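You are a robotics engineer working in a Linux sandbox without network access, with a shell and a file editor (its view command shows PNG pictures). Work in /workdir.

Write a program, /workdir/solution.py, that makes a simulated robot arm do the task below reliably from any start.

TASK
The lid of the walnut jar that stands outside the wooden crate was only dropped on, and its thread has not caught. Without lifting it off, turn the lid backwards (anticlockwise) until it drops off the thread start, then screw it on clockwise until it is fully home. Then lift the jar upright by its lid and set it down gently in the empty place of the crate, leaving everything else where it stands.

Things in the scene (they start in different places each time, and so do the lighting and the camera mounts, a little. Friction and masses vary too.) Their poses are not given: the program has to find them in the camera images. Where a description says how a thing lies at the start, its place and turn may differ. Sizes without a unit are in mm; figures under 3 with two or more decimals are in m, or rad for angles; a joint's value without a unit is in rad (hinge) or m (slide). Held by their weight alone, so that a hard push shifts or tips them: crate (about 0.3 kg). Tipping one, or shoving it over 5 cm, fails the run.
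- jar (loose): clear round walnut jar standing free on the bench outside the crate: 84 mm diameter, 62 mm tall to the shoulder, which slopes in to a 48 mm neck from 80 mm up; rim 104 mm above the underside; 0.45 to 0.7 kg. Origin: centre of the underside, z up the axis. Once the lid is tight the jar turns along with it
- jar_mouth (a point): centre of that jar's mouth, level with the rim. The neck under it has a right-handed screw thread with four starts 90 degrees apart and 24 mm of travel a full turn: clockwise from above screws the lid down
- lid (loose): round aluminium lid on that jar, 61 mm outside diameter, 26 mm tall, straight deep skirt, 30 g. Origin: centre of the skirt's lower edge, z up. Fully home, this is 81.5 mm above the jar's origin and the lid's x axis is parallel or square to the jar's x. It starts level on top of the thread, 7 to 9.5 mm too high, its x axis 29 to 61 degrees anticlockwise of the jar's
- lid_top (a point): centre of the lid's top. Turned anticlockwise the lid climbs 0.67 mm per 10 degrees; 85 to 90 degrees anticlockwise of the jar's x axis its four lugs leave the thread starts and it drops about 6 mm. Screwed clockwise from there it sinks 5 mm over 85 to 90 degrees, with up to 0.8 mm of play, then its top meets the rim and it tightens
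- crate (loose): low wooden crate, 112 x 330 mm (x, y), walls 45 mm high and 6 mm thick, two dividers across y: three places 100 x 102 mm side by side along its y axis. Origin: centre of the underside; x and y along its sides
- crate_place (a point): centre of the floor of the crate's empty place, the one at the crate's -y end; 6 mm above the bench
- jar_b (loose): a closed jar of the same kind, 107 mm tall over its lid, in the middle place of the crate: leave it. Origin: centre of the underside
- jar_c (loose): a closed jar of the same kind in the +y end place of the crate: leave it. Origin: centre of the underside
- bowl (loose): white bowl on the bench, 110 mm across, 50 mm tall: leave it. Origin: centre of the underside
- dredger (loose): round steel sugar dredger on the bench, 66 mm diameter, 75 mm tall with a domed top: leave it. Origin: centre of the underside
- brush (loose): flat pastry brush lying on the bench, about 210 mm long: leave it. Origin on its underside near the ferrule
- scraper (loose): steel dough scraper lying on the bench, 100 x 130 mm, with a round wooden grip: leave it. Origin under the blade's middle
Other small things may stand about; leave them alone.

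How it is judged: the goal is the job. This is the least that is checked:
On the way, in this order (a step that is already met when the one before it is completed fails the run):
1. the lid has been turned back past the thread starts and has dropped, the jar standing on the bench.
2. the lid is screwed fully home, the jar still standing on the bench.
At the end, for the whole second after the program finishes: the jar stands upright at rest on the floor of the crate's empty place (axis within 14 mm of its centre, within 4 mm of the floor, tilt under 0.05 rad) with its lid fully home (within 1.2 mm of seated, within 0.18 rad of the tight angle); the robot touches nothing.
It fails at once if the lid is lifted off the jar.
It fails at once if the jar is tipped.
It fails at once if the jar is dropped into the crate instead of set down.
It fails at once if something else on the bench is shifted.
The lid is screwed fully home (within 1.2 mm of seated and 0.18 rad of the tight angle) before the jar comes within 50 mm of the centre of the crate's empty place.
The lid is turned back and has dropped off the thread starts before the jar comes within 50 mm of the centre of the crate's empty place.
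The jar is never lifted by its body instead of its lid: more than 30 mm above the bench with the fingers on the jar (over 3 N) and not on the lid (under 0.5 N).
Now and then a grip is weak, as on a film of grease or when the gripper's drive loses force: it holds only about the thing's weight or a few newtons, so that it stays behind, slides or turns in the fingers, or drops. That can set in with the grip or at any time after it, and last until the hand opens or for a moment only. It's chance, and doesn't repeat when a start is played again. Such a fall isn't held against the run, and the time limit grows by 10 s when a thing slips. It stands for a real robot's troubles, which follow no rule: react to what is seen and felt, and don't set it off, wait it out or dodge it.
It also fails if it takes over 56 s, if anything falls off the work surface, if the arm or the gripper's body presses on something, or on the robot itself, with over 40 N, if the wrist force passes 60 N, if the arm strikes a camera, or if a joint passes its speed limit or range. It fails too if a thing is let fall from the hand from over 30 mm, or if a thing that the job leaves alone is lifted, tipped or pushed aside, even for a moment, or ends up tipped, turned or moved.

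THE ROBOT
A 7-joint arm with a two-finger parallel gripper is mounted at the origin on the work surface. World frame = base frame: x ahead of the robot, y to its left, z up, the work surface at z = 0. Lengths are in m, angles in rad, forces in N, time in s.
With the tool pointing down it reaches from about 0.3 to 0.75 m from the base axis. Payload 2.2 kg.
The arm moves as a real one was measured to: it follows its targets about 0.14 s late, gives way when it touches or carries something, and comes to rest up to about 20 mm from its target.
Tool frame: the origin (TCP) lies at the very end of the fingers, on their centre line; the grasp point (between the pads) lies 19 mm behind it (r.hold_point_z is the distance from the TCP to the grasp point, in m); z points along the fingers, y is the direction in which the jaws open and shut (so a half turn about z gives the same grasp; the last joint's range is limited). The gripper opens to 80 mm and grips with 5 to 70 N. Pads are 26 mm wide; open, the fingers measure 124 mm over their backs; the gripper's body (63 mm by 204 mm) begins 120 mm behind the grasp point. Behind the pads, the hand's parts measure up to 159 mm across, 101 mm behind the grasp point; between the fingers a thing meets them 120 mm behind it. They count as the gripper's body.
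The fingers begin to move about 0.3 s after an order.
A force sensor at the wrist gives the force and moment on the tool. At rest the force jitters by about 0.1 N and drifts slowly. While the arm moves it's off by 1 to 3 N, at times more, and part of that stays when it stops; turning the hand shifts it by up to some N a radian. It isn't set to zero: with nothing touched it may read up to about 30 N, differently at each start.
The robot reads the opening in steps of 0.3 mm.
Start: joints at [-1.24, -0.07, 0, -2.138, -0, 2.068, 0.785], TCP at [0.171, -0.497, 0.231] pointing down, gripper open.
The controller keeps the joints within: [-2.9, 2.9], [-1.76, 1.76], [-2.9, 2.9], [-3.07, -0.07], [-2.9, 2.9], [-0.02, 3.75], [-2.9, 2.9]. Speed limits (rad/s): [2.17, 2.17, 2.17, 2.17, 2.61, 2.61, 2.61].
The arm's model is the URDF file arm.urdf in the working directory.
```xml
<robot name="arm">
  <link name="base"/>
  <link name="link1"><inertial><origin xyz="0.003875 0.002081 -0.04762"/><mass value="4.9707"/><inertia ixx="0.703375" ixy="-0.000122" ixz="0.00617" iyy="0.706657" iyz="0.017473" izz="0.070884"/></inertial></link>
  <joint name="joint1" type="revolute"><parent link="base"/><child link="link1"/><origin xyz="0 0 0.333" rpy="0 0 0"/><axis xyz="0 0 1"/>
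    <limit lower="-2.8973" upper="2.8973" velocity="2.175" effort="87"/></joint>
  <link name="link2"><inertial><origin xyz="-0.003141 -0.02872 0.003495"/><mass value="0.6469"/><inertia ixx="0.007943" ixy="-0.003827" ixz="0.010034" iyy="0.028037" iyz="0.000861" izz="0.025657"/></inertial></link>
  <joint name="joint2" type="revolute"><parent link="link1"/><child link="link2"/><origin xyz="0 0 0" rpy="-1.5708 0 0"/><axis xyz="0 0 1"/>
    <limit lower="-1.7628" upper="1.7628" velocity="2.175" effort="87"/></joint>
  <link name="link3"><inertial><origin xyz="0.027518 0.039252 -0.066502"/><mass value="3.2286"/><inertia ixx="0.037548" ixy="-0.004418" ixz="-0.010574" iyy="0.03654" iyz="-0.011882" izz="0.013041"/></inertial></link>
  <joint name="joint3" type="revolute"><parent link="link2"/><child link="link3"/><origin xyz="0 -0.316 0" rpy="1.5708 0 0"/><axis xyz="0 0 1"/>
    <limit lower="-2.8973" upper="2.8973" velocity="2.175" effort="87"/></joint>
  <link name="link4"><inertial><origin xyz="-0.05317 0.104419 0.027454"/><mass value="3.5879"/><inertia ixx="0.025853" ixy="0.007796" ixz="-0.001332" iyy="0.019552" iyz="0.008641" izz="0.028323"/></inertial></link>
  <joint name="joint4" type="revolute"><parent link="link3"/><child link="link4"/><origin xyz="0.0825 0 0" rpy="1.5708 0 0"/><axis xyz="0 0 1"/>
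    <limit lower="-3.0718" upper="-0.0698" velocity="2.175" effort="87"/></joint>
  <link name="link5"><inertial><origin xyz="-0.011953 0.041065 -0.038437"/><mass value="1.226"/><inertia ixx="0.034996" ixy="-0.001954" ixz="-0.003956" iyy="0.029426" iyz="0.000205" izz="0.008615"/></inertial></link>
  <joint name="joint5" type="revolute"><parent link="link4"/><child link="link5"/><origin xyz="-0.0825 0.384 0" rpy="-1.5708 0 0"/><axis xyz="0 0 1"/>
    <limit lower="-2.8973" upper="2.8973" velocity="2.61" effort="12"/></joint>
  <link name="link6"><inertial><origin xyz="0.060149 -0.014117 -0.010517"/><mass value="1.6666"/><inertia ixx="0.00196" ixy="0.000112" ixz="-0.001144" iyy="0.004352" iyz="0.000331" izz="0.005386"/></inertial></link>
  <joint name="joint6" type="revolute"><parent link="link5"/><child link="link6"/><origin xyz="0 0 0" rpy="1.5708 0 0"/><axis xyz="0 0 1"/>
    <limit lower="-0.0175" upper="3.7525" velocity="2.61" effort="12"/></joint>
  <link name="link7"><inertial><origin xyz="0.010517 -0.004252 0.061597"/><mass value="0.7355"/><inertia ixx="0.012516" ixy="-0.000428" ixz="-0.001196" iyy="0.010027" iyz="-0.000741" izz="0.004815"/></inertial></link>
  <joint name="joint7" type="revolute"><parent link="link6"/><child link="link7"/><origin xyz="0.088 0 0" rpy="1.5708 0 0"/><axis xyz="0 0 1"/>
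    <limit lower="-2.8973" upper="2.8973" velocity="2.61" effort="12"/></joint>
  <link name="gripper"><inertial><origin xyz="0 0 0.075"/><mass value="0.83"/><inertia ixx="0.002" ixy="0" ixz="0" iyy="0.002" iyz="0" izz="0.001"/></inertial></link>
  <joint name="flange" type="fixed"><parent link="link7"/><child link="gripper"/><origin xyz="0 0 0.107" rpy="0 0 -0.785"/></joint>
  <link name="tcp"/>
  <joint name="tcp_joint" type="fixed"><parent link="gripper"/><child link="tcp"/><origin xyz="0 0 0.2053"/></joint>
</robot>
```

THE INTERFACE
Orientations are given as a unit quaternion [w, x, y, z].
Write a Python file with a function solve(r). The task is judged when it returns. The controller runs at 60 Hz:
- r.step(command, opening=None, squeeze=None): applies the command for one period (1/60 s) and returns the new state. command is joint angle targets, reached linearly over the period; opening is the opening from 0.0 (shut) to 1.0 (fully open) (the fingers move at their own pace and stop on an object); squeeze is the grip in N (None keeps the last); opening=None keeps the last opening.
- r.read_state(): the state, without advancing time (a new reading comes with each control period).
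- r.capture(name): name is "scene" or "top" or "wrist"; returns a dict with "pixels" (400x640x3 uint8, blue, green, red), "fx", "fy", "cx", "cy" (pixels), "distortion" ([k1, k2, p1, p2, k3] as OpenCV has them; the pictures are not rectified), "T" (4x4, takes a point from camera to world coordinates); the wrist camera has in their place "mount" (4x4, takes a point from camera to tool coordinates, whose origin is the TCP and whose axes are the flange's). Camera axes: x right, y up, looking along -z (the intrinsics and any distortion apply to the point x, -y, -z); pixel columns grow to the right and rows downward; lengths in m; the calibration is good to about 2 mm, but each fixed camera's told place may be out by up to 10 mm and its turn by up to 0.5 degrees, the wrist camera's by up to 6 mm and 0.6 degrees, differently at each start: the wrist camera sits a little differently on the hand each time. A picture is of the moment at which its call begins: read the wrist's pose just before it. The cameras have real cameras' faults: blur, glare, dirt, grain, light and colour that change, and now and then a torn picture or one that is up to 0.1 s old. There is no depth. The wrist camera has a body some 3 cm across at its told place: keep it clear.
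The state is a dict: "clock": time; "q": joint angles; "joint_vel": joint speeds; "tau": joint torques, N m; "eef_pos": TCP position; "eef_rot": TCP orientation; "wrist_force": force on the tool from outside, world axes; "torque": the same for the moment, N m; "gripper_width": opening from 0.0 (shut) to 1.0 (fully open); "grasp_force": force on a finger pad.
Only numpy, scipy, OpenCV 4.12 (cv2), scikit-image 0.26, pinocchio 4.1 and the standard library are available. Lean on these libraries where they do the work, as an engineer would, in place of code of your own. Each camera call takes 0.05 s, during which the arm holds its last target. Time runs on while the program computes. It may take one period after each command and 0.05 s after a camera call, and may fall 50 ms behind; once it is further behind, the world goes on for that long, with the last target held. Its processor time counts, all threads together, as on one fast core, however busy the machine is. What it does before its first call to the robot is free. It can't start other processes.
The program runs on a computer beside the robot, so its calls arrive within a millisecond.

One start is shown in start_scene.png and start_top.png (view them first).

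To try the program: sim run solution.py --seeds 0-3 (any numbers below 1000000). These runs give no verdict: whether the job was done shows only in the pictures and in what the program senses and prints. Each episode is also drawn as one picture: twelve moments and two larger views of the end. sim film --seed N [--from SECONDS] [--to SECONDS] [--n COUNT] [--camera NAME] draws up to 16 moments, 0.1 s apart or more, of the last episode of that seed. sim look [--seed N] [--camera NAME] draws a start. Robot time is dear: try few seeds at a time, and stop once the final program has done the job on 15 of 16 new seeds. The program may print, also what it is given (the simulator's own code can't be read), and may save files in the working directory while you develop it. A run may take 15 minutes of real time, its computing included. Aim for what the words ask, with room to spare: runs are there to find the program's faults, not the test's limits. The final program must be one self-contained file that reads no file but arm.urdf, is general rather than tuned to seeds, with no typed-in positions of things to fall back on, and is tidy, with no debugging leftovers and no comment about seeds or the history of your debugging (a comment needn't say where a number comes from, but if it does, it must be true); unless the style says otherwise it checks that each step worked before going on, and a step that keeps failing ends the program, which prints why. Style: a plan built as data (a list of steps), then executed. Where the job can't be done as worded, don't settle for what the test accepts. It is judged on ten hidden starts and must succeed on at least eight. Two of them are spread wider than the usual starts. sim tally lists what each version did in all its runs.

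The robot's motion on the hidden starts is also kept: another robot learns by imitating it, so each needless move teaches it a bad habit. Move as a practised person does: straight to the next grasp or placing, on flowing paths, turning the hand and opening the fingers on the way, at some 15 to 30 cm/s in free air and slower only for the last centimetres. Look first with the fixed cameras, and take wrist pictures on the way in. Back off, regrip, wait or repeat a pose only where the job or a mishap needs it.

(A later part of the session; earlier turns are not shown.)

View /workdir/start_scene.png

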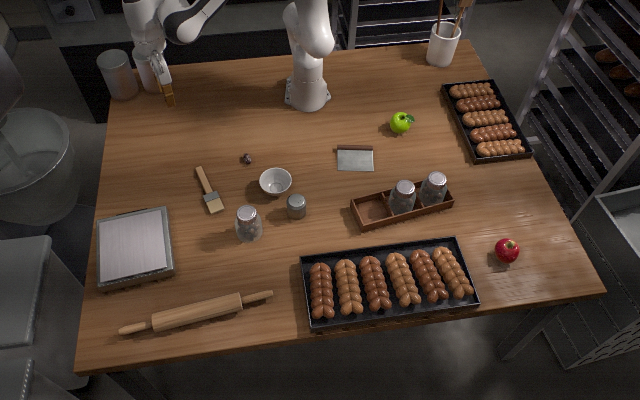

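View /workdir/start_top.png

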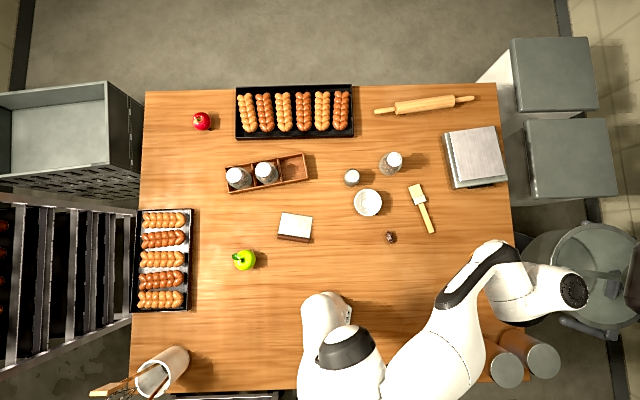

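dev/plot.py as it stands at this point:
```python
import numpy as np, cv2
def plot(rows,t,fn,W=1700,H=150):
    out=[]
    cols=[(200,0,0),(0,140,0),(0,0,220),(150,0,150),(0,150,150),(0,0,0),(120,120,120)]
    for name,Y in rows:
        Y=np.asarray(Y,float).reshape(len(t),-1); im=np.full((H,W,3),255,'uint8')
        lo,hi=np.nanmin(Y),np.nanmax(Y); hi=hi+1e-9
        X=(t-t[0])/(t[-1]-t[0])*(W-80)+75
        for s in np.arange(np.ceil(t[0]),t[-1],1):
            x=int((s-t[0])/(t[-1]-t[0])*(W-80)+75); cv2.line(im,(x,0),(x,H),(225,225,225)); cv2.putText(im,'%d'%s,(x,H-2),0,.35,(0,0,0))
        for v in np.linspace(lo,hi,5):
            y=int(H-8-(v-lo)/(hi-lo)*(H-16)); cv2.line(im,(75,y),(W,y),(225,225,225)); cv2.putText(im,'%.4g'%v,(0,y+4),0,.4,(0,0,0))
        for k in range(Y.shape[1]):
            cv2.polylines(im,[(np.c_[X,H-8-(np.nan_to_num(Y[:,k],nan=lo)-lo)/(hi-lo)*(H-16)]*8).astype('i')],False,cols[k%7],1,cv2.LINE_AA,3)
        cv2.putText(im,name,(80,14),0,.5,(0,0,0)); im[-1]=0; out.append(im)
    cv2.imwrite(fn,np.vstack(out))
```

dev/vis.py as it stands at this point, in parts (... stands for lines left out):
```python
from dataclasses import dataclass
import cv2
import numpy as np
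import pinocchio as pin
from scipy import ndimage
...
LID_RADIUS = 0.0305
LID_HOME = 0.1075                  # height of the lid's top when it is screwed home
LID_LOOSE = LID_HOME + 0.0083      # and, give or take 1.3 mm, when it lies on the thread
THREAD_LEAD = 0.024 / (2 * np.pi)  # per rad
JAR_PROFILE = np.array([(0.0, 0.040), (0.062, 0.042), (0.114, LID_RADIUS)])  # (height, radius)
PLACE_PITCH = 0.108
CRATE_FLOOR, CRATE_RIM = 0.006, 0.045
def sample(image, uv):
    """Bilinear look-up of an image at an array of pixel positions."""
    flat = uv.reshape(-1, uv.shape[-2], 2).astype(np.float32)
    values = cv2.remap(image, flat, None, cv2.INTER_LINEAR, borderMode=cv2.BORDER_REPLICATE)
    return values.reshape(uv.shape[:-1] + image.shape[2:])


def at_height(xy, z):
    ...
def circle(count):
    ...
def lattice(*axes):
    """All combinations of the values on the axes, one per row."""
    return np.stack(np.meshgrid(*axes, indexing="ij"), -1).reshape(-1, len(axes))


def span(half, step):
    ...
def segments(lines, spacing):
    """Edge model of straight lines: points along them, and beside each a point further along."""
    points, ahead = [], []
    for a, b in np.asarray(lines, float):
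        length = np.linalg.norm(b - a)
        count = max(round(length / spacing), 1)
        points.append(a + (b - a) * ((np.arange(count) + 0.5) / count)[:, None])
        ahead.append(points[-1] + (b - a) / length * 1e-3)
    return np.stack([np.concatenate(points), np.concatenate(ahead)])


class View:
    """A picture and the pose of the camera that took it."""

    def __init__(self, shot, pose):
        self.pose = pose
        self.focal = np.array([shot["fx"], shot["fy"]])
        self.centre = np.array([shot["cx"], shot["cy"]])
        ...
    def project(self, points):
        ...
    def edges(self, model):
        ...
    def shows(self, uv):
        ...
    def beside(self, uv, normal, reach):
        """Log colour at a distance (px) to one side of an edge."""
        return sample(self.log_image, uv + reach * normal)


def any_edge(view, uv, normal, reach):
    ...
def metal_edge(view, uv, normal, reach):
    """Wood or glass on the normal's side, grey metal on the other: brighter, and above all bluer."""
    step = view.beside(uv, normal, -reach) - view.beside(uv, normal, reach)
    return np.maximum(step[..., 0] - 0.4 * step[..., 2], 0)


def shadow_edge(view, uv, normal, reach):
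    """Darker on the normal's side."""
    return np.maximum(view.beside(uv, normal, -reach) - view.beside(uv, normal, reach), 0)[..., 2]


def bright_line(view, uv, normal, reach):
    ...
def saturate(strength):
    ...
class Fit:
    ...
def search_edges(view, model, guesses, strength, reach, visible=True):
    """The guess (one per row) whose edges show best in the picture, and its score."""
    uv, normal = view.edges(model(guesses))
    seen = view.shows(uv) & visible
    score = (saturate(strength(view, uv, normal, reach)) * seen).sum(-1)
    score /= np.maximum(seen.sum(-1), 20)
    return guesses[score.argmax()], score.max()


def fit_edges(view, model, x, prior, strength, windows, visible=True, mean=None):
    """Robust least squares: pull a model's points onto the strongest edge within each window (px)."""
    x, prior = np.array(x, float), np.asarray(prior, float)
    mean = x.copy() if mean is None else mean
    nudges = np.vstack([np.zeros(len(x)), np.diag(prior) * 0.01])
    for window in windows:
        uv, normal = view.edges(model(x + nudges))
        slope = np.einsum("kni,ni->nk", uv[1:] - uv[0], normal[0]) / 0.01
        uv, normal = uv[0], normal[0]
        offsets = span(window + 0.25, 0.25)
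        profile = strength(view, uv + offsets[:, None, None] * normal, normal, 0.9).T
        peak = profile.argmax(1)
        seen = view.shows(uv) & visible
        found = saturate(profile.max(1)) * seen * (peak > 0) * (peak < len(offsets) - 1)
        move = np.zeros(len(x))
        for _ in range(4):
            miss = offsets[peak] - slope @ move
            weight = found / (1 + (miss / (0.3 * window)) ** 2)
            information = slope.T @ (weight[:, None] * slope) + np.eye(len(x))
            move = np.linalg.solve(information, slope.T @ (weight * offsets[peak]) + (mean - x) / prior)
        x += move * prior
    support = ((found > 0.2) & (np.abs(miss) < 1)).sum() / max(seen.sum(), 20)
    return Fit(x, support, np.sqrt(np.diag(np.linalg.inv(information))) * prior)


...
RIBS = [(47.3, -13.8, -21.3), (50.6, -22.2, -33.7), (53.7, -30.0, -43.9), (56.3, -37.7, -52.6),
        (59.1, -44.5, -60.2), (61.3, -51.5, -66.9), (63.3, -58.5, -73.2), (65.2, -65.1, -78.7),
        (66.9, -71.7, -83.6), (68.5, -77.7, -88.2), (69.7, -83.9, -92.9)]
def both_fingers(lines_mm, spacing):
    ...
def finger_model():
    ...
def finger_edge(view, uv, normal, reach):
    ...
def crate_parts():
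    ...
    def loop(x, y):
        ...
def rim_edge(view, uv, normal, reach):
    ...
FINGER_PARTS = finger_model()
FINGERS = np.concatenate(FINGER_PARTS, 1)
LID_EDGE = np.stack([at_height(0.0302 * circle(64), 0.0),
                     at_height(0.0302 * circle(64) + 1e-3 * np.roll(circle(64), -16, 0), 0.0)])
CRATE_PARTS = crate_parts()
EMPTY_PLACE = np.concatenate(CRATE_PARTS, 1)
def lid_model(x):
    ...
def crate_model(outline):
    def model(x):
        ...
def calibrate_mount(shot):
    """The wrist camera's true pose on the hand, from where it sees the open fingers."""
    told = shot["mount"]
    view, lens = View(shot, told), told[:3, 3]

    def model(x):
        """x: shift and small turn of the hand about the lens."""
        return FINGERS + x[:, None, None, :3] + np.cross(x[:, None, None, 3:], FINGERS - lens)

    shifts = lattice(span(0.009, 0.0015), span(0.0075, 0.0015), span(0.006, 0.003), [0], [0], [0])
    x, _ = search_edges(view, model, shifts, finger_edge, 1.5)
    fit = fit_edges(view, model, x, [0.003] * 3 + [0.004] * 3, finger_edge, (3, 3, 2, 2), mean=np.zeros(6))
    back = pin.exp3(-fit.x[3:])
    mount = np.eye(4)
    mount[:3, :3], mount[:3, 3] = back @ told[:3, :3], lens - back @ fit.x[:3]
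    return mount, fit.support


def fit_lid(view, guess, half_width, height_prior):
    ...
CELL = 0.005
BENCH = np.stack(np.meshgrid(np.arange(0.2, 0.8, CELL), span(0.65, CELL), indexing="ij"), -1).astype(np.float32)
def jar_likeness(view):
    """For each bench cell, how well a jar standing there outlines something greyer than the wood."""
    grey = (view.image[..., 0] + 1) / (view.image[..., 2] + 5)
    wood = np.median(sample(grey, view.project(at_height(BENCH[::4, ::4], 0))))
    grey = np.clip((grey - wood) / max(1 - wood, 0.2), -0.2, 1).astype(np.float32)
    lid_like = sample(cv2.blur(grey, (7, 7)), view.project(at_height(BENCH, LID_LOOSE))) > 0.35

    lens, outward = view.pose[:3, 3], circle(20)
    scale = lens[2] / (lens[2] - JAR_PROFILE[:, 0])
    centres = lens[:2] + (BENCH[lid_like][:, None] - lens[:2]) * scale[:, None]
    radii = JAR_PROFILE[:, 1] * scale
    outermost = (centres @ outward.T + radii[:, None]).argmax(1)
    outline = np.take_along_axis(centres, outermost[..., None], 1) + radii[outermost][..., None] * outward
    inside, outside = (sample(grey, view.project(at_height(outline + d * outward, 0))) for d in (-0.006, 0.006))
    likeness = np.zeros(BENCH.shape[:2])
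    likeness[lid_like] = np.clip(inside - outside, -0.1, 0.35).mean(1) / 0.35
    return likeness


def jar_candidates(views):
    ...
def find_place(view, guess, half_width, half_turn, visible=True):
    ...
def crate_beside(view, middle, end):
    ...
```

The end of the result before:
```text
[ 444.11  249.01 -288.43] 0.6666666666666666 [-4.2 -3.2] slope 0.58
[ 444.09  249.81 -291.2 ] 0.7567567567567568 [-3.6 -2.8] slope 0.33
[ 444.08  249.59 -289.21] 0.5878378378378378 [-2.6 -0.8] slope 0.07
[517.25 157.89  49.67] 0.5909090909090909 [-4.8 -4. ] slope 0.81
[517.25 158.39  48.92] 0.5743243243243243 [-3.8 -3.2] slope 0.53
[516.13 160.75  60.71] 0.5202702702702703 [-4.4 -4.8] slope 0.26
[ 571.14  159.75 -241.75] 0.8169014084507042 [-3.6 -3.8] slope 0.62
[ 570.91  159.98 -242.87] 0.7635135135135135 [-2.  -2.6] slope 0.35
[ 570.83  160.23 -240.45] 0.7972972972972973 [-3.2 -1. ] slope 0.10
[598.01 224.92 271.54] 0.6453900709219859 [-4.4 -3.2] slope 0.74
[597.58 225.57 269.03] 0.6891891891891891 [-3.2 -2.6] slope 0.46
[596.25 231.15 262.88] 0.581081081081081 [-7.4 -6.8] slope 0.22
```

```bash
cd /workdir; cat > solution.py <<'E'
"""Re-seat the lid of the free walnut jar, screw it home, and stand the jar in the crate.

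The fixed cameras find the jar and the crate; the wrist camera, calibrated on the fingers, refines
both on the way in. The lid is turned under a light downward press, so that the hand follows the
thread. The job is the list PLAN at the end of the file. Lengths are in m, angles in rad, forces in N.
"""
from dataclasses import dataclass
from typing import Callable

import cv2
import numpy as np
import pinocchio as pin
from scipy import ndimage

cv2.setNumThreads(1)

# ---------------------------------------------------------------- the things
LID_RADIUS = 0.0305
LID_HOME = 0.1075                  # height of the lid's top over the jar's underside when screwed home
LID_LOOSE = LID_HOME + 0.0083      # the same, give or take 1.3 mm, when it lies on top of the thread
THREAD_LEAD = 0.024 / (2 * np.pi)  # travel per rad
JAR_PROFILE = np.array([(0.0, 0.040), (0.062, 0.042), (0.114, LID_RADIUS)])  # (height, radius)
JAR_WEIGHT = 6.0                   # middle of its range
PLACE_PITCH = 0.108
CRATE_FLOOR, CRATE_RIM, CRATE_DIVIDER = 0.006, 0.045, 0.0405

# ---------------------------------------------------------------- how they are handled
GRIP_DEPTH = 0.026     # fingertips below the lid's top
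SQUEEZE = 40.0
PRESS = 4.0            # keeps the lid down on its thread while it is turned
HOVER = 0.022          # fingertips above the lid until they are lined up with it
CARRY_HEIGHT = 0.095   # the jar's underside clears the dredger
TRAVEL_SPEED = 0.27


class StepFailed(Exception):
    """A step's check did not pass."""


# ---------------------------------------------------------------- pictures
def sample(image, uv):
    """Bilinear look-up of an image at an array of pixel positions."""
    flat = uv.reshape(-1, uv.shape[-2], 2).astype(np.float32)
    values = cv2.remap(image, flat, None, cv2.INTER_LINEAR, borderMode=cv2.BORDER_REPLICATE)
    return values.reshape(uv.shape[:-1] + image.shape[2:])


def at_height(xy, z):
    return np.concatenate([xy, np.full(xy.shape[:-1] + (1,), z, xy.dtype)], -1)


def circle(count):
    angle = np.linspace(0, 2 * np.pi, count, endpoint=False)
    return np.stack([np.cos(angle), np.sin(angle)], -1)


def span(half, step):
    return np.arange(-round(half / step), round(half / step) + 1) * step


def lattice(*axes):
    """All combinations of the values on the axes, one per row."""
    return np.stack(np.meshgrid(*axes, indexing="ij"), -1).reshape(-1, len(axes))


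def transform(pose, points):
    return points @ pose[:3, :3].T + pose[:3, 3]


class View:
    """A picture and the pose of the camera that took it."""

    def __init__(self, shot, pose):
        self.pose = pose
        self.focal = np.array([shot["fx"], shot["fy"]])
        self.centre = np.array([shot["cx"], shot["cy"]])
        self.distortion = np.asarray(shot["distortion"], float)
        self.image = cv2.GaussianBlur(shot["pixels"].astype(np.float32), (0, 0), 0.8)
        self.log_image = cv2.log(self.image + 0.1 * self.image[::8, ::8].mean() + 3)
        self.clear = np.pad(np.ones(np.subtract(self.image.shape[:2], 6), np.uint8), 3)

    def project(self, points):
        p = (points - self.pose[:3, 3]) @ self.pose[:3, :3]
        x, y = -p[..., 0] / p[..., 2], p[..., 1] / p[..., 2]
        if self.distortion.any():
            k1, k2, p1, p2, k3 = self.distortion
            r2 = np.minimum(x * x + y * y, 1.2)
            k = 1 + r2 * (k1 + r2 * (k2 + r2 * k3))
            x, y = (x * k + 2 * p1 * x * y + p2 * (r2 + 2 * x * x),
                    y * k + 2 * p2 * x * y + p1 * (r2 + 2 * y * y))
        return np.stack([x, y], -1) * self.focal + self.centre

    def hide(self, points):
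        """Leave out of all fits what lies behind the convex body with these corners."""
        cv2.fillConvexPoly(self.clear, cv2.convexHull(self.project(points).astype(np.int32)), 0)

    def shows(self, uv):
        return sample(self.clear, uv) > 0

    def edges(self, points):
        """Pixel positions and unit normals of edge points, each given with a point just ahead of it."""
        uv, ahead = np.moveaxis(self.project(points), -3, 0)
        along = ahead - uv
        along /= np.linalg.norm(along, axis=-1, keepdims=True)
        return uv, np.stack([-along[..., 1], along[..., 0]], -1)

    def beside(self, uv, normal, reach):
        """Log colour at a distance (px) to one side of an edge."""
        return sample(self.log_image, uv + reach * normal)


# ---------------------------------------------------------------- edge models and their fit
def any_edge(view, uv, normal, reach):
    step = view.beside(uv, normal, reach) - view.beside(uv, normal, -reach)
    return np.sqrt(np.einsum("...i,...i", step, step) / 3)


def shadow_edge(view, uv, normal, reach):
    """Darker on the normal's side."""
    return np.maximum(view.beside(uv, normal, -reach) - view.beside(uv, normal, reach), 0)[..., 2]


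def metal_edge(view, uv, normal, reach):
    """Wood or glass on the normal's side, grey metal on the other: brighter, and above all bluer."""
    step = view.beside(uv, normal, -reach) - view.beside(uv, normal, reach)
    return np.maximum(step[..., 0] - 0.4 * step[..., 2], 0)


def bright_line(view, uv, normal, reach):
    left, middle, right = (view.beside(uv, normal, k * (reach + 1.5))[..., 2] for k in (-1, 0, 1))
    return np.maximum(middle - (left + right) / 2, 0)


def segments(lines, spacing):
    """Edge points along straight lines, each with a point just ahead of it."""
    points, ahead = [], []
    for a, b in np.asarray(lines, float):
        length = np.linalg.norm(b - a)
        count = max(round(length / spacing), 1)
        points.append(a + (b - a) * ((np.arange(count) + 0.5) / count)[:, None])
        ahead.append(points[-1] + (b - a) / length * 1e-3)
    return np.stack([np.concatenate(points), np.concatenate(ahead)])


@dataclass
class Fit:
    x: np.ndarray   # the fitted parameters
    support: float  # share of the visible model points that lie on an edge


class Shape:
    """Parts (kind of edge, edge points) and a function that places the points for rows of parameters."""

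    def __init__(self, parts, place):
        self.kinds = [kind for kind, _ in parts]
        self.cuts = np.cumsum([points.shape[1] for _, points in parts])[:-1]
        self.points = np.concatenate([points for _, points in parts], 1)
        self.place = place

    def strength(self, view, uv, normal, reach):
        """How clearly, from 0 to 1, each point lies on its kind of edge."""
        parts = zip(self.kinds, np.split(uv, self.cuts, -2), np.split(normal, self.cuts, -2))
        contrast = np.concatenate([kind(view, u, n, reach) for kind, u, n in parts], -1)
        return contrast / (contrast + 0.12)

    def search(self, view, guesses, reach):
        """The guess (one per row) whose edges show best in the picture, and its score."""
        uv, normal = view.edges(self.place(self.points, guesses))
        seen = view.shows(uv)
        score = (self.strength(view, uv, normal, reach) * seen).sum(-1)
        score /= np.maximum(seen.sum(-1), seen.shape[-1] / 3)
        return guesses[score.argmax()], score.max()

    def fit(self, view, x, spread, windows, mean=None):
        """Robust least squares: pull the points onto the strongest edge within each window (px) in turn.

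        The parameters are expected within `spread` of `mean` (or of where they start)."""
        x, spread = np.array(x, float), np.asarray(spread, float)
        mean = x.copy() if mean is None else mean
        nudges = np.vstack([np.zeros(len(x)), np.diag(spread) * 0.01])
        for window in windows:
            uv, normal = view.edges(self.place(self.points, x + nudges))
            slope = np.einsum("kni,ni->nk", uv[1:] - uv[0], normal[0]) / 0.01
            uv, normal = uv[0], normal[0]
            offsets = span(window + 0.25, 0.25)
            profile = self.strength(view, uv + offsets[:, None, None] * normal, normal, 0.9)
            peak, seen = profile.argmax(0), view.shows(uv)
            found = profile.max(0) * seen * (peak > 0) * (peak < len(offsets) - 1)
            move = np.zeros(len(x))
            for _ in range(4):
                miss = offsets[peak] - slope @ move
                weight = found / (1 + (miss / (0.3 * window)) ** 2)
                move = np.linalg.solve(slope.T @ (weight[:, None] * slope) + np.eye(len(x)),
                                       slope.T @ (weight * offsets[peak]) + (mean - x) / spread)
            x += move * spread
        return Fit(x, ((found > 0.2) & (np.abs(miss) < 1)).sum() / max(seen.sum(), len(seen) / 3))


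def lid_shape():
    """The edge of the lid's top. Parameters: its centre."""
    edge = (LID_RADIUS - 0.0003) * circle(64)
    points = at_height(np.stack([edge, edge + 1e-3 * np.roll(circle(64), -16, 0)]), 0.0)
    return Shape([(metal_edge, points)], lambda points, x: points + x[:, None, None])


def place_shape():
    """The rim round the crate's empty place. Parameters: the place's centre and the crate's yaw."""
    def place(points, x):
        px, py, yaw = x.T[..., None, None]
        u, v, z = np.moveaxis(points, -1, 0)
        cos, sin = np.cos(yaw), np.sin(yaw)
        return np.stack(np.broadcast_arrays(px + cos * u - sin * v, py + sin * u + cos * v, z), -1)

    def three_walls(x, y, length):
        corners = at_height(np.array([(x, length), (x, -y), (-x, -y), (-x, length)]), CRATE_RIM)
        return list(zip(corners, corners[1:]))

    divider = at_height(np.array([((-0.05, 0.051), (0.05, 0.051)), ((0.05, 0.057), (-0.05, 0.057))]),
                        CRATE_DIVIDER)
    inner = segments(three_walls(0.050, 0.051, 0.051) + list(divider), 0.005)
    return Shape([(shadow_edge, inner), (any_edge, segments(three_walls(0.056, 0.057, 0.11), 0.005))], place)


# The ribs on the side of an open finger that faces the wrist camera, measured in its pictures, in
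# tool coordinates (mm): y and z of a rib's outer end, and z where it meets the pad.
RIBS = [(46.9, -13.8, -21.3), (50.2, -22.2, -33.7), (53.3, -30.0, -43.9), (55.9, -37.7, -52.6),
        (58.7, -44.5, -60.2), (60.9, -51.5, -66.9), (62.9, -58.5, -73.2), (64.8, -65.1, -78.7),
        (66.5, -71.7, -83.6), (68.1, -77.7, -88.2), (69.3, -83.9, -92.9)]


def finger_shape(lens):
    """The open fingers' ribs, the ends of the dark gaps between them, and the pads' outline.

    Parameters: a shift of the hand and a small turn of it about the lens."""
    def both(lines_mm, spacing):
        lines = np.array(lines_mm) * 1e-3
        return segments(np.concatenate([lines, lines[:, ::-1] * (1, -1, 1)]), spacing)

    def place(points, x):
        return points + x[:, None, None, :3] + np.cross(x[:, None, None, 3:], points - lens)

    outer = np.array([(13, y, z) for y, z, _ in RIBS])
    inner = np.array([(13, 42.1, z) for _, _, z in RIBS])
    gaps = [(0.7 * a + 0.3 * b, 0.3 * a + 0.7 * b)
            for chain in (outer, inner[::-1]) for a, b in zip(chain, chain[1:])]
    pads = [((13, 40.2, 0), (-13, 40.2, 0)), ((-13, 40.7, -2), (-13, 40.7, -70))]
    return Shape([(bright_line, both(list(zip(outer, inner)), 0.004)), (shadow_edge, both(gaps, 0.0015)),
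                  (any_edge, both(pads, 0.002))], place)


LID, PLACE = lid_shape(), place_shape()


def calibrate_mount(shot):
    """The wrist camera's true pose on the hand, from where it sees the open fingers."""
    told = shot["mount"]
    view, fingers = View(shot, told), finger_shape(told[:3, 3])
    shifts = lattice(span(0.009, 0.0015), span(0.0075, 0.0015), span(0.006, 0.003), [0], [0], [0])
    x, _ = fingers.search(view, shifts, 1.5)
    fit = fingers.fit(view, x, [0.003] * 3 + [0.004] * 3, (3, 3, 2, 2), mean=np.zeros(6))
    if fit.support < 0.55:
        raise StepFailed("the wrist camera does not show the fingers clearly")
    mount, back = np.eye(4), pin.exp3(-fit.x[3:])
    mount[:3, :3], mount[:3, 3] = back @ told[:3, :3], told[:3, 3] - back @ fit.x[:3]
    return mount


def find_lid(view, guess, half_width, height_spread):
    """The centre of a lid's top, looked for within half_width of the guess."""
    steps = span(half_width, min(half_width / 6, 0.0025))
    x, _ = LID.search(view, guess + lattice(steps, steps, [0]), 2.5)
    return LID.fit(view, x, (0.01, 0.01, height_spread), (5, 3, 2, 2))


def find_place(view, x, half_width, half_turn):
    """The empty place near a guess, and its score. Long and short walls are searched for in turn."""
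    for across, along, turn in ((half_width, 0, half_turn), (0, half_width, 0), (0.003, 0.003, 0.03)):
        moves = lattice(span(across, 0.0015), span(along, 0.0015), span(turn, 0.03))
        moves[:, :2] = moves[:, :2] @ [[np.cos(x[2]), np.sin(x[2])], [-np.sin(x[2]), np.cos(x[2])]]
        x, score = PLACE.search(view, x + moves, 1.2)
    return x, score


# ---------------------------------------------------------------- the fixed cameras' survey
CELL = 0.005
BENCH = np.stack(np.meshgrid(np.arange(0.2, 0.8, CELL), span(0.65, CELL), indexing="ij"), -1)


def jar_likeness(view):
    """For each bench cell, how well a jar standing there outlines something greyer than the wood."""
    grey = (view.image[..., 0] + 1) / (view.image[..., 2] + 5)
    wood = np.median(sample(grey, view.project(at_height(BENCH[::4, ::4], 0))))
    grey = np.clip((grey - wood) / max(1 - wood, 0.2), -0.2, 1).astype(np.float32)
    lid_like = sample(cv2.blur(grey, (7, 7)), view.project(at_height(BENCH, LID_LOOSE))) > 0.35
    likeness = np.zeros(BENCH.shape[:2])
    if not lid_like.any():
        return likeness

    lens, outward = view.pose[:3, 3], circle(20)
    scale = lens[2] / (lens[2] - JAR_PROFILE[:, 0])
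    centres = lens[:2] + (BENCH[lid_like][:, None] - lens[:2]) * scale[:, None]
    radii = JAR_PROFILE[:, 1] * scale
    outermost = (centres @ outward.T + radii[:, None]).argmax(1)
    outline = np.take_along_axis(centres, outermost[..., None], 1) + radii[outermost][..., None] * outward
    inside, outside = (sample(grey, view.project(at_height(outline + d * outward, 0))) for d in (-0.006, 0.006))
    likeness[lid_like] = np.clip(inside - outside, -0.1, 0.35).mean(1) / 0.35
    return likeness


def find_jars(views):
    """The likeliest jars, best first: (score up to 2, its position as each of the two cameras has it)."""
    maps = [jar_likeness(view) for view in views]
    total = maps[0] + ndimage.maximum_filter(maps[1], 11)
    jars = []
    for _ in range(5):
        cell = np.unravel_index(total.argmax(), total.shape)
        distance = np.linalg.norm(BENCH - BENCH[cell], axis=-1)
        spots = [BENCH.reshape(-1, 2)[np.where(distance < 0.036, m - distance, -1).argmax()] for m in maps]
        lids = [find_lid(view, np.r_[xy, LID_LOOSE], 0.015, 1e-4).x[:2] for view, xy in zip(views, spots)]
        jars.append((total[cell], np.array(lids)))
        total[distance < 0.07] = -1
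    return jars


def find_crate(views, jars):
    """The two jars with a crate's rim in line with them: (their indices, the empty place's pose)."""
    best_score, best = 0.8, None
    for i, (_, middle) in enumerate(jars):
        for j, (_, end) in enumerate(jars):
            along = (end - middle).mean(0)
            if abs(np.linalg.norm(along) - PLACE_PITCH) > 0.025:
                continue
            along /= np.linalg.norm(along)
            yaw = np.arctan2(-along[0], along[1])
            poses, scores = zip(*(find_place(view, np.r_[xy - PLACE_PITCH * along, yaw], 0.015, 0.12)
                                  for view, xy in zip(views, middle)))
            if sum(scores) > best_score:
                best_score, best = sum(scores), ((i, j), np.mean(poses, 0))
    if best is None:
        raise StepFailed("no crate with two jars and an empty place is to be seen")
    return best


class Estimate:
    """A position from sightings of unequal worth; the weighted median ignores a late or torn picture."""

    def __init__(self, guess, sigma):
        self.sightings, self.sigmas = [np.array(guess)], [sigma]

    def add(self, sighting, sigma):
        self.sightings.append(sighting)
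        self.sigmas.append(sigma)

    @property
    def value(self):
        points, weights = np.array(self.sightings), 1 / np.array(self.sigmas)
        apart = np.linalg.norm(points[:, None, :2] - points[:, :2], axis=-1)
        close = apart[(apart @ weights).argmin()] < 0.002
        return np.average(points[close], 0, weights[close] ** 2)

    def confirmed(self, within):
        """Whether two of the sightings after the first guess agree with the value."""
        return (np.linalg.norm((self.sightings - self.value)[1:, :2], axis=-1) < within).sum() >= 2


# ---------------------------------------------------------------- the arm
PERIOD = 1 / 60
MODEL = pin.buildModelFromUrdf("arm.urdf")
DATA = MODEL.createData()
TCP, FLANGE = MODEL.getFrameId("tcp"), MODEL.getFrameId("gripper")
# How the arm answers its targets, fitted to recorded torques: springs and dampers in the joints and
# at the flange, behind a short delay, against dry friction and a steady torque offset.
JOINT_SPRING, JOINT_DAMPER = np.diag([40., 30, 50, 25, 35, 25, 10]), np.diag([5., 6, 5, 5.5, 3, 2, 1])
FLANGE_SPRING, FLANGE_DAMPER = np.diag([400.] * 3 + [15.] * 3), np.diag([37.] * 3 + [2.] * 3)
DELAY = 0.025
FRICTION = np.array([0.9, 1.45, 0.7, 0.88, 0.4, 0.47, 0.39])
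TORQUE_OFFSET = np.array([0, -1.65, 0, 0.7, 0, 0.06, 0.07])
ROTOR_INERTIA = np.array([0.15, 0.3, 0.15, 0.15, 0.07, 0.07, 0.05])
STEERED = [0, 1, 3, 4, 5, 6]  # the third joint is spare
UP, TURN = np.eye(4)[2], np.eye(4)[3]


def tool_frame(q):
    pin.framesForwardKinematics(MODEL, DATA, q)
    return DATA.oMf[TCP].homogeneous.copy()


def jacobian(q, frame):
    return pin.computeFrameJacobian(MODEL, DATA, q, frame, pin.LOCAL_WORLD_ALIGNED)


def pointing_down(yaw):
    cos, sin = np.cos(yaw), np.sin(yaw)
    return np.array([[cos, sin, 0], [sin, -cos, 0], [0, 0, -1]])


def joints_for(pose, q):
    """The joint angles near q for a pose (x, y, z, yaw) of the downward-pointing hand."""
    q = q.copy()
    for _ in range(3):
        frame = tool_frame(q)
        error = np.r_[pose[:3] - frame[:3, 3], pin.log3(pointing_down(pose[3]) @ frame[:3, :3].T)]
        q[STEERED] += np.linalg.solve(jacobian(q, TCP)[:, STEERED], error)
    return q


@dataclass
class Stroke:
    """A straight move with smooth speed ramps. Strokes that overlap in time add up to a flowing path."""
    shift: np.ndarray
    start: float
    rise: float
    cruise: float
    fall: float

    @property
    def end(self):
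        return self.start + self.rise + self.cruise + self.fall

    def at(self, time):
        def ramp(t, length):
            u = np.clip(t, 0, length)
            return (u - length / np.pi * np.sin(np.pi * u / length)) / 2 + max(t - length, 0)

        t = time - self.start
        done = ramp(t, self.rise) - ramp(t - self.rise - self.cruise, self.fall)
        return self.shift * done / (self.rise / 2 + self.cruise + self.fall / 2)


class Arm:
    """Follows a path of poses (x, y, z, yaw), making up for the arm's lag, friction and softness."""

    def __init__(self, robot):
        self.robot = robot
        self.state = robot.read_state()
        self.q = self.state["q"].copy()
        self.origin = self.pose
        self.strokes = []
        self.drift = np.zeros(4)  # velocity on top of the strokes, for moves led by touch
        self.load = 0.0
        self.trim = np.zeros(3)
        self.opening = 1.0
        self.wrench = self.zero = np.r_[self.state["wrist_force"], self.state["torque"]]

    @property
    def time(self):
        return self.state["clock"]

    @property
    def pose(self):
        frame, q = tool_frame(self.state["q"]), self.state["q"]
        near = q[0] + q[2] - q[6] + np.pi / 4
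        yaw = near + (np.arctan2(frame[1, 0], frame[0, 0]) - near + np.pi) % (2 * np.pi) - np.pi
        return np.r_[frame[:3, 3], yaw]

    @property
    def velocity(self):
        return (jacobian(self.state["q"], TCP) @ self.state["joint_vel"])[[0, 1, 2, 5]]

    @property
    def goal(self):
        return self.origin + sum(stroke.shift for stroke in self.strokes)

    @property
    def time_left(self):
        return max([stroke.end - self.time for stroke in self.strokes], default=0.0)

    @property
    def felt(self):
        """Force and moment on the hand since the sensor was last zeroed."""
        return self.wrench - self.zero

    @property
    def width(self):
        return 0.08 * self.state["gripper_width"]

    def planned(self, ahead=0.0):
        return self.origin + self.drift * ahead + sum(s.at(self.time + ahead) for s in self.strokes)

    def move(self, shift, rise, cruise=0.0, fall=None, delay=0.0):
        """Add a stroke to the path."""
        self.strokes.append(Stroke(np.array(shift, float), self.time + 2 * PERIOD + delay,
                                   rise, max(cruise, 0.0), fall or rise))

    def travel(self, shift, rise, fall, delay=0.0):
        """Add a stroke at travelling speed."""
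        duration = max(np.linalg.norm(shift[:3]) / TRAVEL_SPEED, abs(shift[3]) / 1.3)
        self.move(shift, rise, duration - (rise + fall) / 2, fall, delay)

    def brake(self, duration=0.2):
        """Give up the rest of the path and come to rest."""
        now = self.planned()
        velocity = (self.planned(PERIOD) - now) / PERIOD
        self.origin, self.drift = now, np.zeros(4)
        self.strokes = [Stroke(velocity * duration / 2, self.time, 1e-6, 0.0, duration)]

    def tick(self, held_for=0.0):
        """One control period. held_for: how long its target will then be held for a picture."""
        q, speed = self.state["q"], self.state["joint_vel"]
        self.q[2] += 0.1 * (0.98 * q[2] - self.q[2])
        self.q = joints_for(self.planned(), self.q)
        lead, dt = PERIOD + DELAY + held_for / 2, 0.03
        before, wanted, after = (joints_for(self.planned(lead + k * dt), self.q) for k in (-1, 0, 1))
        velocity, acceleration = (after - before) / (2 * dt), (after - 2 * wanted + before) / dt ** 2
        velocity_now = (before - self.q) / (lead - dt)

        flange, tip = jacobian(q, FLANGE), jacobian(q, TCP)[:3]
        spring = JOINT_SPRING + flange.T @ FLANGE_SPRING @ flange
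        damper = JOINT_DAMPER + flange.T @ FLANGE_DAMPER @ flange
        error = self.q - q
        miss = tip @ error
        self.trim = np.clip(self.trim + 4000 * PERIOD * (miss - np.clip(miss, -2e-4, 2e-4)), -3, 3)
        torque = (pin.crba(MODEL, DATA, q) + np.diag(ROTOR_INERTIA)) @ acceleration + damper @ velocity
        torque += TORQUE_OFFSET + 0.8 * FRICTION * np.tanh((velocity + 5 * error) / 0.01)
        torque += tip.T @ (self.trim + (0, 0, self.load))
        correction = 2.0 * error + 0.06 * (velocity_now - speed)
        target = wanted + np.linalg.solve(spring, torque) + correction
        target = np.clip(target, MODEL.lowerPositionLimit + 0.03, MODEL.upperPositionLimit - 0.03)
        self.observe(self.robot.step(target, opening=self.opening, squeeze=SQUEEZE))

    def observe(self, state):
        self.origin = self.origin + self.drift * (state["clock"] - self.time)
        self.state = state
        self.wrench = self.wrench + 0.3 * (np.r_[state["wrist_force"], state["torque"]] - self.wrench)
        self.origin = self.origin + sum(s.shift for s in self.strokes if s.end <= self.time)
        self.strokes = [s for s in self.strokes if s.end > self.time]

    def run_until(self, condition, timeout):
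        """Follow the path until the condition holds; False if the time runs out first."""
        deadline = self.time + timeout
        while not condition():
            if self.time > deadline:
                return False
            self.tick()
        return True

    def finish(self):
        while self.strokes:
            self.tick()

    def capture(self, camera):
        """A picture, and the tool's frame when it was taken."""
        self.tick(held_for=0.05)
        frame = tool_frame(self.state["q"])
        return self.robot.capture(camera), frame

    def catch_up(self):
        self.observe(self.robot.read_state())


# ---------------------------------------------------------------- the job
FINGER_BLOCK = np.array([(x, y, z) for x in (-0.014, 0.014)
                         for y, z in ((0, 0.002), (0.003, 0.002), (0.012, -0.013), (0.042, -0.09), (0, -0.09))])
HANGING_JAR = np.concatenate([at_height((radius + 0.002) * circle(16), height - LID_HOME)
                              for height, radius in JAR_PROFILE])


class Job:
    """What is known about the scene, and the steps that act on it."""

    def __init__(self, robot):
        self.robot = robot
        self.arm = Arm(robot)
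        self.mount = None
        self.lid = None          # centre of the lid's top
        self.place = None        # centre of the empty place, and the crate's yaw
        self.surveyed_lid = None
        self.lid_in_hand = None  # centre of the lid's top in tool coordinates

    # ---- looking
    def wrist_view(self):
        shot, frame = self.arm.capture("wrist")
        view = View(shot, frame @ self.mount)
        for side in (1, -1):
            view.hide(transform(frame, (FINGER_BLOCK + (0, self.arm.width / 2, 0)) * (1, side, 1)))
        return view, frame

    def blur_of_pose(self):
        """How far off a sighting may be, given that a picture can be a little old."""
        return 0.0005 + 0.03 * np.linalg.norm(self.arm.velocity[:2]) + 0.003 * abs(self.arm.velocity[2])

    def see_lid_in_hand(self):
        """Where the lid's top is between the fingers now, in tool coordinates."""
        for _ in range(3):
            view, frame = self.wrist_view()
            fit = find_lid(view, transform(frame, self.lid_in_hand), 0.008, 0.01)
            self.arm.catch_up()
            if fit.support > 0.55:
                self.lid_in_hand = transform(np.linalg.inv(frame), fit.x)
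                self.lid = fit.x
                return
        raise StepFailed("the lid is not to be seen between the fingers")

    def survey(self):
        views = [View(shot, shot["T"]) for shot in map(self.robot.capture, ("top", "scene"))]
        self.mount = calibrate_mount(self.robot.capture("wrist"))
        jars = find_jars(views)
        crated, self.place = find_crate(views, jars)
        score, spots = next(jar for i, jar in enumerate(jars) if i not in crated)
        if score < 1.4:
            raise StepFailed("no jar is to be seen outside the crate")
        self.surveyed_lid = spots.mean(0)
        self.lid = np.r_[self.surveyed_lid, LID_LOOSE]

    # ---- taking hold
    def reach_lid(self):
        """One sweep to above the lid and down round it, steered by wrist pictures on the way."""
        arm = self.arm
        arm.catch_up()
        lid = Estimate(self.lid, 0.015)
        yaw = np.arctan2(self.lid[1], self.lid[0]) + 0.6
        shift = np.r_[self.lid + (0, 0, HOVER), yaw] - arm.goal
        arm.travel(shift * (1, 1, 0, 1), 0.6, 1.1)
        arm.move(shift * UP, 0.7, delay=max(arm.time_left - 1.2, 0))
        arm.run_until(lambda: np.linalg.norm(arm.pose[:2] - self.lid[:2]) < 0.11, 5)

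        deadline, next_look, lowering = arm.time + 3.5, 0.0, False
        while not lowering or arm.time_left > 0.25:
            if arm.time >= next_look and (not lowering or arm.time_left > 0.55):
                view, _ = self.wrist_view()
                sigma = self.blur_of_pose()
                fit = find_lid(view, np.r_[lid.value[:2], self.lid[2]],
                               0.01 if lid.confirmed(0.004) else 0.03, 0.004)
                arm.catch_up()
                next_look = arm.time + 0.2
                if fit.support > 0.55 and abs(fit.x[2] - self.lid[2]) < 0.006:
                    lid.add(fit.x, sigma)
                    arm.move(np.r_[lid.value[:2] - arm.goal[:2], 0, 0], 0.25)
            lined_up = np.linalg.norm(arm.planned(0.3)[:2] - lid.value[:2]) < 0.003
            if not lowering and lid.confirmed(0.004) and lined_up:
                arm.move(-(HOVER + GRIP_DEPTH) * UP, 0.4, fall=0.6)
                lowering = True
            if not lowering and arm.time > deadline:
                raise StepFailed("the wrist camera does not find the lid")
            arm.tick()
        self.lid = lid.value
        self.place[:2] += self.lid[:2] - self.surveyed_lid

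    def grip_lid(self):
        arm = self.arm
        arm.opening = 0.0
        arm.finish()
        arm.zero = arm.wrench
        closed = arm.run_until(lambda: arm.state["grasp_force"] > 0.7 * SQUEEZE, 1.5)
        if not closed or abs(arm.width - 2 * LID_RADIUS) > 0.006:
            raise StepFailed("the fingers did not close on the lid")
        self.lid_in_hand = transform(np.linalg.inv(tool_frame(arm.state["q"])), self.lid)
        self.see_lid_in_hand()

    # ---- turning the lid
    def turn(self, rate):
        """One period of turning about the lid's axis, riding the thread with a light press."""
        arm = self.arm
        rate = arm.drift[3] + np.clip(rate - arm.drift[3], -5 * PERIOD, 5 * PERIOD)
        climb = np.clip(THREAD_LEAD * rate + 0.003 * (arm.felt[2] - PRESS), -0.025, 0.025)
        lever = pointing_down(arm.pose[3]) @ self.lid_in_hand
        arm.drift = np.r_[-np.cross((0, 0, rate), lever)[:2], climb, rate]
        arm.tick()

    def turn_back(self):
        arm = self.arm
        start = arm.pose
        peak = start[2]
        while arm.pose[2] > peak - 0.003:
            if arm.pose[3] - start[3] > np.radians(100):
                raise StepFailed("the lid does not drop off the thread starts")
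            self.turn(0.9)
            peak = max(peak, arm.pose[2])
        deadline = arm.time + 0.8
        while arm.drift[3] > 0 or arm.felt[2] < PRESS / 2 and arm.time < deadline:
            self.turn(0.0)
        arm.drift = np.zeros(4)
        self.see_lid_in_hand()

    def screw_home(self):
        arm = self.arm
        start = arm.pose
        while start[3] - arm.pose[3] < np.radians(135):
            self.turn(-1.2)
        while arm.drift[3] < 0:
            self.turn(0.0)
        arm.drift = np.zeros(4)
        self.see_lid_in_hand()

    # ---- moving the jar
    def carry(self):
        """Lift the jar and swing it over the empty place, looking at the crate on the way."""
        arm = self.arm
        place = Estimate(self.place, 0.005)
        base = arm.pose[2]

        def hand_over(x):
            return np.r_[x[:2] - (pointing_down(self.place[2]) @ self.lid_in_hand)[:2], 0, self.place[2]]

        arm.move(CARRY_HEIGHT * UP, 0.6, fall=0.5)
        arm.travel((hand_over(self.place) - arm.goal) * (1, 1, 0, 1), 0.7, 1.0, delay=0.65)
        while arm.pose[2] < base + 0.015:
            arm.load = min(arm.load + 30 * PERIOD, JAR_WEIGHT)
            arm.tick()
        next_look = 0.0
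        while arm.time_left > 0.3:
            if arm.time >= next_look and np.linalg.norm(arm.pose[:2] - self.place[:2]) < 0.17:
                view, frame = self.wrist_view()
                sigma = self.blur_of_pose()
                view.hide(transform(frame, self.lid_in_hand) + HANGING_JAR)
                x, _ = find_place(view, place.value, 0.012, 0.06)
                fit = PLACE.fit(view, x, (0.005, 0.005, 0.05), (3, 2, 2))
                arm.catch_up()
                next_look = arm.time + 0.2
                if fit.support > 0.4:
                    place.add(fit.x, sigma + 0.001)
                    arm.move((hand_over(place.value) - arm.goal) * (1, 1, 0, 0), 0.25)
            arm.tick()
        self.place = place.value
        self.base = base

    def set_down(self):
        arm = self.arm
        floor = self.base + CRATE_FLOOR
        arm.move((floor + 0.004 - arm.goal[2]) * UP, 0.5, fall=0.8)
        arm.run_until(lambda: arm.time_left < 0.3, 3)
        hanging = arm.felt[2]
        arm.move(-0.009 * UP, 0.3, 0.3, 0.2)
        if not arm.run_until(lambda: arm.felt[2] > hanging + 3.0, 1.5):
            raise StepFailed("the jar does not come to stand")
        arm.brake(0.1)
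        arm.load = 0.0

    def let_go(self):
        arm = self.arm
        arm.opening = 1.0
        if not arm.run_until(lambda: arm.width > 0.068, 2):
            raise StepFailed("the fingers do not open")
        arm.move(0.07 * UP, 0.4)
        arm.finish()
        view, _ = self.wrist_view()
        fit = find_lid(view, np.r_[self.place[:2], CRATE_FLOOR + LID_HOME], 0.015, 0.01)
        self.lid = fit.x


def solve(r):
    job = Job(r)
    for step in (Job.survey, Job.reach_lid, Job.grip_lid, Job.turn_back, Job.screw_home, Job.carry, Job.set_down, Job.let_go):
        step(job)
E
cat > dev/wrap.py <<'E'

import pickle, os, time as _t, traceback
_solve=solve; _LOG=[]; _EV=[]; _PICS=[]; _J={}
class _R:
    def __init__(s,r): s.r=r; s.hold_point_z=r.hold_point_z
    def read_state(s): return s.r.read_state()
    def step(s,c,**k):
        st=s.r.step(c,**k); a=_J['job'].arm
        _LOG.append(dict(st,cmd=np.array(c),ref=a.planned(st['clock']-a.time),zero=a.zero.copy(),trim=a.trim.copy(),opening=k.get('opening')))
        return st
    def capture(s,n):
        st=s.r.read_state(); p=s.r.capture(n); _PICS.append((n,st,p)); return p
def _now(): return _J['job'].arm.time
def _say(*a):
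    line='%.2f '%_now()+' '.join(str(np.round(x*1000,1)) if isinstance(x,np.ndarray) else ('%.2f'%x if isinstance(x,float) else str(x)) for x in a); _EV.append(line)
def _trace(name):
    f=getattr(Job,name)
    def g(self,*a,**k):
        try: return f(self,*a,**k)
        except StepFailed as e: _say('  FAILED',name,e); raise
        finally: _say('==',name,'lid',self.lid,'inhand',self.lid_in_hand,'place',self.place,'z',self.arm.pose[2:3],'yaw %.0f'%np.degrees(self.arm.pose[3]))
    g.__name__=name; setattr(Job,name,g); return f,g
_map=dict(_trace(n) for n in ('survey','reach_lid','grip_lid','turn_back','screw_home','lift','carry','set_down','let_go','inspect','regrip','recover') if hasattr(Job,n))
for _s in globals().get('PLAN',[]):
    for _k,_v in list(vars(_s).items()):
        if callable(_v) and _v in _map: object.__setattr__(_s,_k,_map[_v])
_fit=Shape.fit
def _f(self,view,*a,**k):
    o=_fit(self,view,*a,**k)
    if view.distortion.any(): _say('   fit','lid' if self is LID else 'place' if self is PLACE else 'fingers',o.x,float(o.support),'v',_J['job'].arm.velocity[:3])
    return o
Shape.fit=_f
_init=Job.__init__
def _i(self,r): _J['job']=self; _init(self,r)
Job.__init__=_i
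def solve(r):
    np.set_printoptions(suppress=True,linewidth=200)
    try: _solve(_R(r))
    except Exception: print(traceback.format_exc())
    finally:
        j=_J['job']; f=_PICS[0][2]['T'][:3,3]; name='run_%d_%d'%(f[0]*1e4,f[2]*1e4)
        pickle.dump(dict(log=_LOG,ev=_EV,pics=_PICS,mount=j.mount),open('data/%s.pkl'%name,'wb'))
        print(name); print('\n'.join(e for e in _EV if _VERBOSE or 'FAIL' in e or '== let_go' in e or '== inspect' in e))
E
cat > dev/go.sh <<'E'
cd /workdir; (cat solution.py; echo "_VERBOSE=${2:-1}"; cat dev/wrap.py; [ -n "$3" ] && cat $3) > dev/_run.py; sim run dev/_run.py --seeds $1
E
cat > dev/show.py <<'E'
import pickle,sys,numpy as np,cv2
sys.path.insert(0,'.'); sys.dont_write_bytecode=True
from plot import plot
import solution as S
d=pickle.load(open('data/%s.pkl'%sys.argv[1],'rb'));L=d['log']
if len(sys.argv)>2: L=[l for l in L if float(sys.argv[2])<=l['clock']<=float(sys.argv[3])]
G=lambda k:np.array([l[k] for l in L])
t=G('clock');T=np.array([S.tool_frame(q) for q in G('q')]);p=T[:,:3,3];yaw=np.unwrap(np.arctan2(T[:,1,0],T[:,0,0]))
v=np.array([S.jacobian(l['q'],S.TCP)@l['joint_vel'] for l in L]); W=np.c_[G('wrist_force'),G('torque')]-G('zero')
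plot([('speed',np.c_[np.linalg.norm(v[:,:3],axis=1),v[:,2]]),('err mm',(p-G('ref')[:,:3])*1e3),('z',np.c_[p[:,2],G('ref')[:,2]]*1e3),('yaw',np.degrees(yaw)),('tilt',T[:,:2,2]),('F',W[:,:3]),('Mxy',W[:,3:5]),('Mz',W[:,5]),('grip,width',np.c_[G('grasp_force'),G('gripper_width')*80]),('trim',G('trim'))],t,'dev/p.png',H=140)
E
bash dev/go.sh 0-1
```

```text
seed 0: stopped at 56.00 s: out of time (56.0 s, 0.19 s of it while the program computed)
  peaks (forces smoothed over 0.04 s; joint_speed as a share of its limit): {'wrist_N': 9.1, 'joint_speed': 0.53}
  printed:
    Traceback (most recent call last):
      File "/workdir/dev/_run.py", line 783, in solve
        try: _solve(_R(r))
             ~~~~~~^^^^^^^
      File "/workdir/dev/_run.py", line 744, in solve
        step(job)
        ~~~~^^^^^
      File "/workdir/dev/_run.py", line 764, in g
        try: return f(self,*a,**k)
                    ~^^^^^^^^^^^^^
      File "/workdir/dev/_run.py", line 703, in carry
        view, frame = self.wrist_view()
                      ~~~~~~~~~~~~~~~^^
      File "/workdir/dev/_run.py", line 572, in wrist_view
        shot, frame = self.arm.capture("wrist")
                      ~~~~~~~~~~~~~~~~^^^^^^^^^
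      File "/workdir/dev/_run.py", line 543, in capture
        self.tick(held_for=0.05)
        ~~~~~~~~~^^^^^^^^^^^^^^^
      File "/workdir/dev/_run.py", line 519, in tick
        self.observe(self.robot.step(target, opening=self.opening, squeeze=SQUEEZE))
                     ~~~~~~~~~~~~~~~^^^^^^^^^^^^^^^^^^^^^^^^^^^^^^^^^^^^^^^^^^^^^^^
      File "/workdir/dev/_run.py", line 753, in step
        st=s.r.step(c,**k); a=_J['job'].arm
    Over: ended
    
    During handling of the above exception, another exception occurred:
    
    Traceback (most recent call last):
      File "/workdir/dev/_run.py", line 787, in solve
        pickle.dump(dict(log=_LOG,ev=_EV,pics=_PICS,mount=j.mount),open('data/%s.pkl'%name,'wb'))
        ~~~~~~~~~~~^^^^^^^^^^^^^^^^^^^^^^^^^^^^^^^^^^^^^^^^^^^^^^^^^^^^^^^^^^^^^^^^^^^^^^^^^^^^^^
    OSError: [Errno 27] File too large
seed 1: ran (7.13 s, 0.2 s of it while the program computed)
  peaks (forces smoothed over 0.04 s; joint_speed as a share of its limit): {'wrist_N': 1.11, 'joint_speed': 0.26}
  printed:
    Traceback (most recent call last):
      File "/workdir/dev/_run.py", line 783, in solve
        try: _solve(_R(r))
             ~~~~~~^^^^^^^
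      File "/workdir/dev/_run.py", line 744, in solve
        step(job)
        ~~~~^^^^^
      File "/workdir/dev/_run.py", line 764, in g
        try: return f(self,*a,**k)
                    ~^^^^^^^^^^^^^
      File "/workdir/dev/_run.py", line 634, in reach_lid
        raise StepFailed("the wrist camera does not find the lid")
    program.StepFailed: the wrist camera does not find the lid
    
    run_2757_12162
    0.00    fit fingers [-3.4 -3.9 -1.7  2.4  2.1 -2.1] 0.80 v [ 1.1 -1.4  1.2]
    0.00 == survey lid [ 649.3 -223.9  115.8] inhand None place [595.1 228.9 275.4] z [230.5] yaw -71
    2.35    fit lid [ 650.3 -229.7  115. ] 0.44 v [220.5 126.9 -35.8]
    2.62    fit lid [ 648.9 -230.7  113.6] 0.39 v [ 156.4   88.1 -105.6]
    2.90    fit lid [ 653.9 -229.4  115.6] 0.38 v [  61.1   34.6 -127. ]
    3.18    fit lid [ 645.6 -232.   108. ] 0.89 v [  3.9   3.3 -61.5]
    3.45    fit lid [ 645.4 -231.8  108. ] 0.84 v [-0.8  1.8 -0.3]
    3.72    fit lid [ 645.5 -231.8  108. ] 0.88 v [-0.9 -1.1 -0.6]
    4.00    fit lid [ 645.5 -231.8  108.1] 0.83 v [ 0.6  0.7 -0.7]
    4.27    fit lid [ 645.4 -231.8  107.9] 0.91 v [ 0.8 -0.7  2. ]
    4.53    fit lid [ 645.4 -232.   107.6] 0.91 v [ 0.2 -0.3 -0.2]
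    4.82    fit lid [ 645.4 -232.   107.7] 0.89 v [-1.3  1.  -1.5]
    5.08    fit lid [ 645.5 -232.   108. ] 0.89 v [-0.3 -0.2 -0.8]
    5.35    fit lid [ 645.4 -232.   107.8] 0.89 v [1.2 1.8 1.5]
    5.63    fit lid [ 645.5 -232.   108. ] 0.89 v [-0.1 -0.6 -0.5]
    5.83   FAILED reach_lid the wrist camera does not find the lid
    5.83 == reach_lid lid [ 649.3 -223.9  115.8] inhand None place [595.1 228.9 275.4] z [138.1] yaw 15
seed 0 drawn, picture: /workdir/pics/film_18_0.png
seed 1 drawn, picture: /workdir/pics/film_18_1.png
2 run
```

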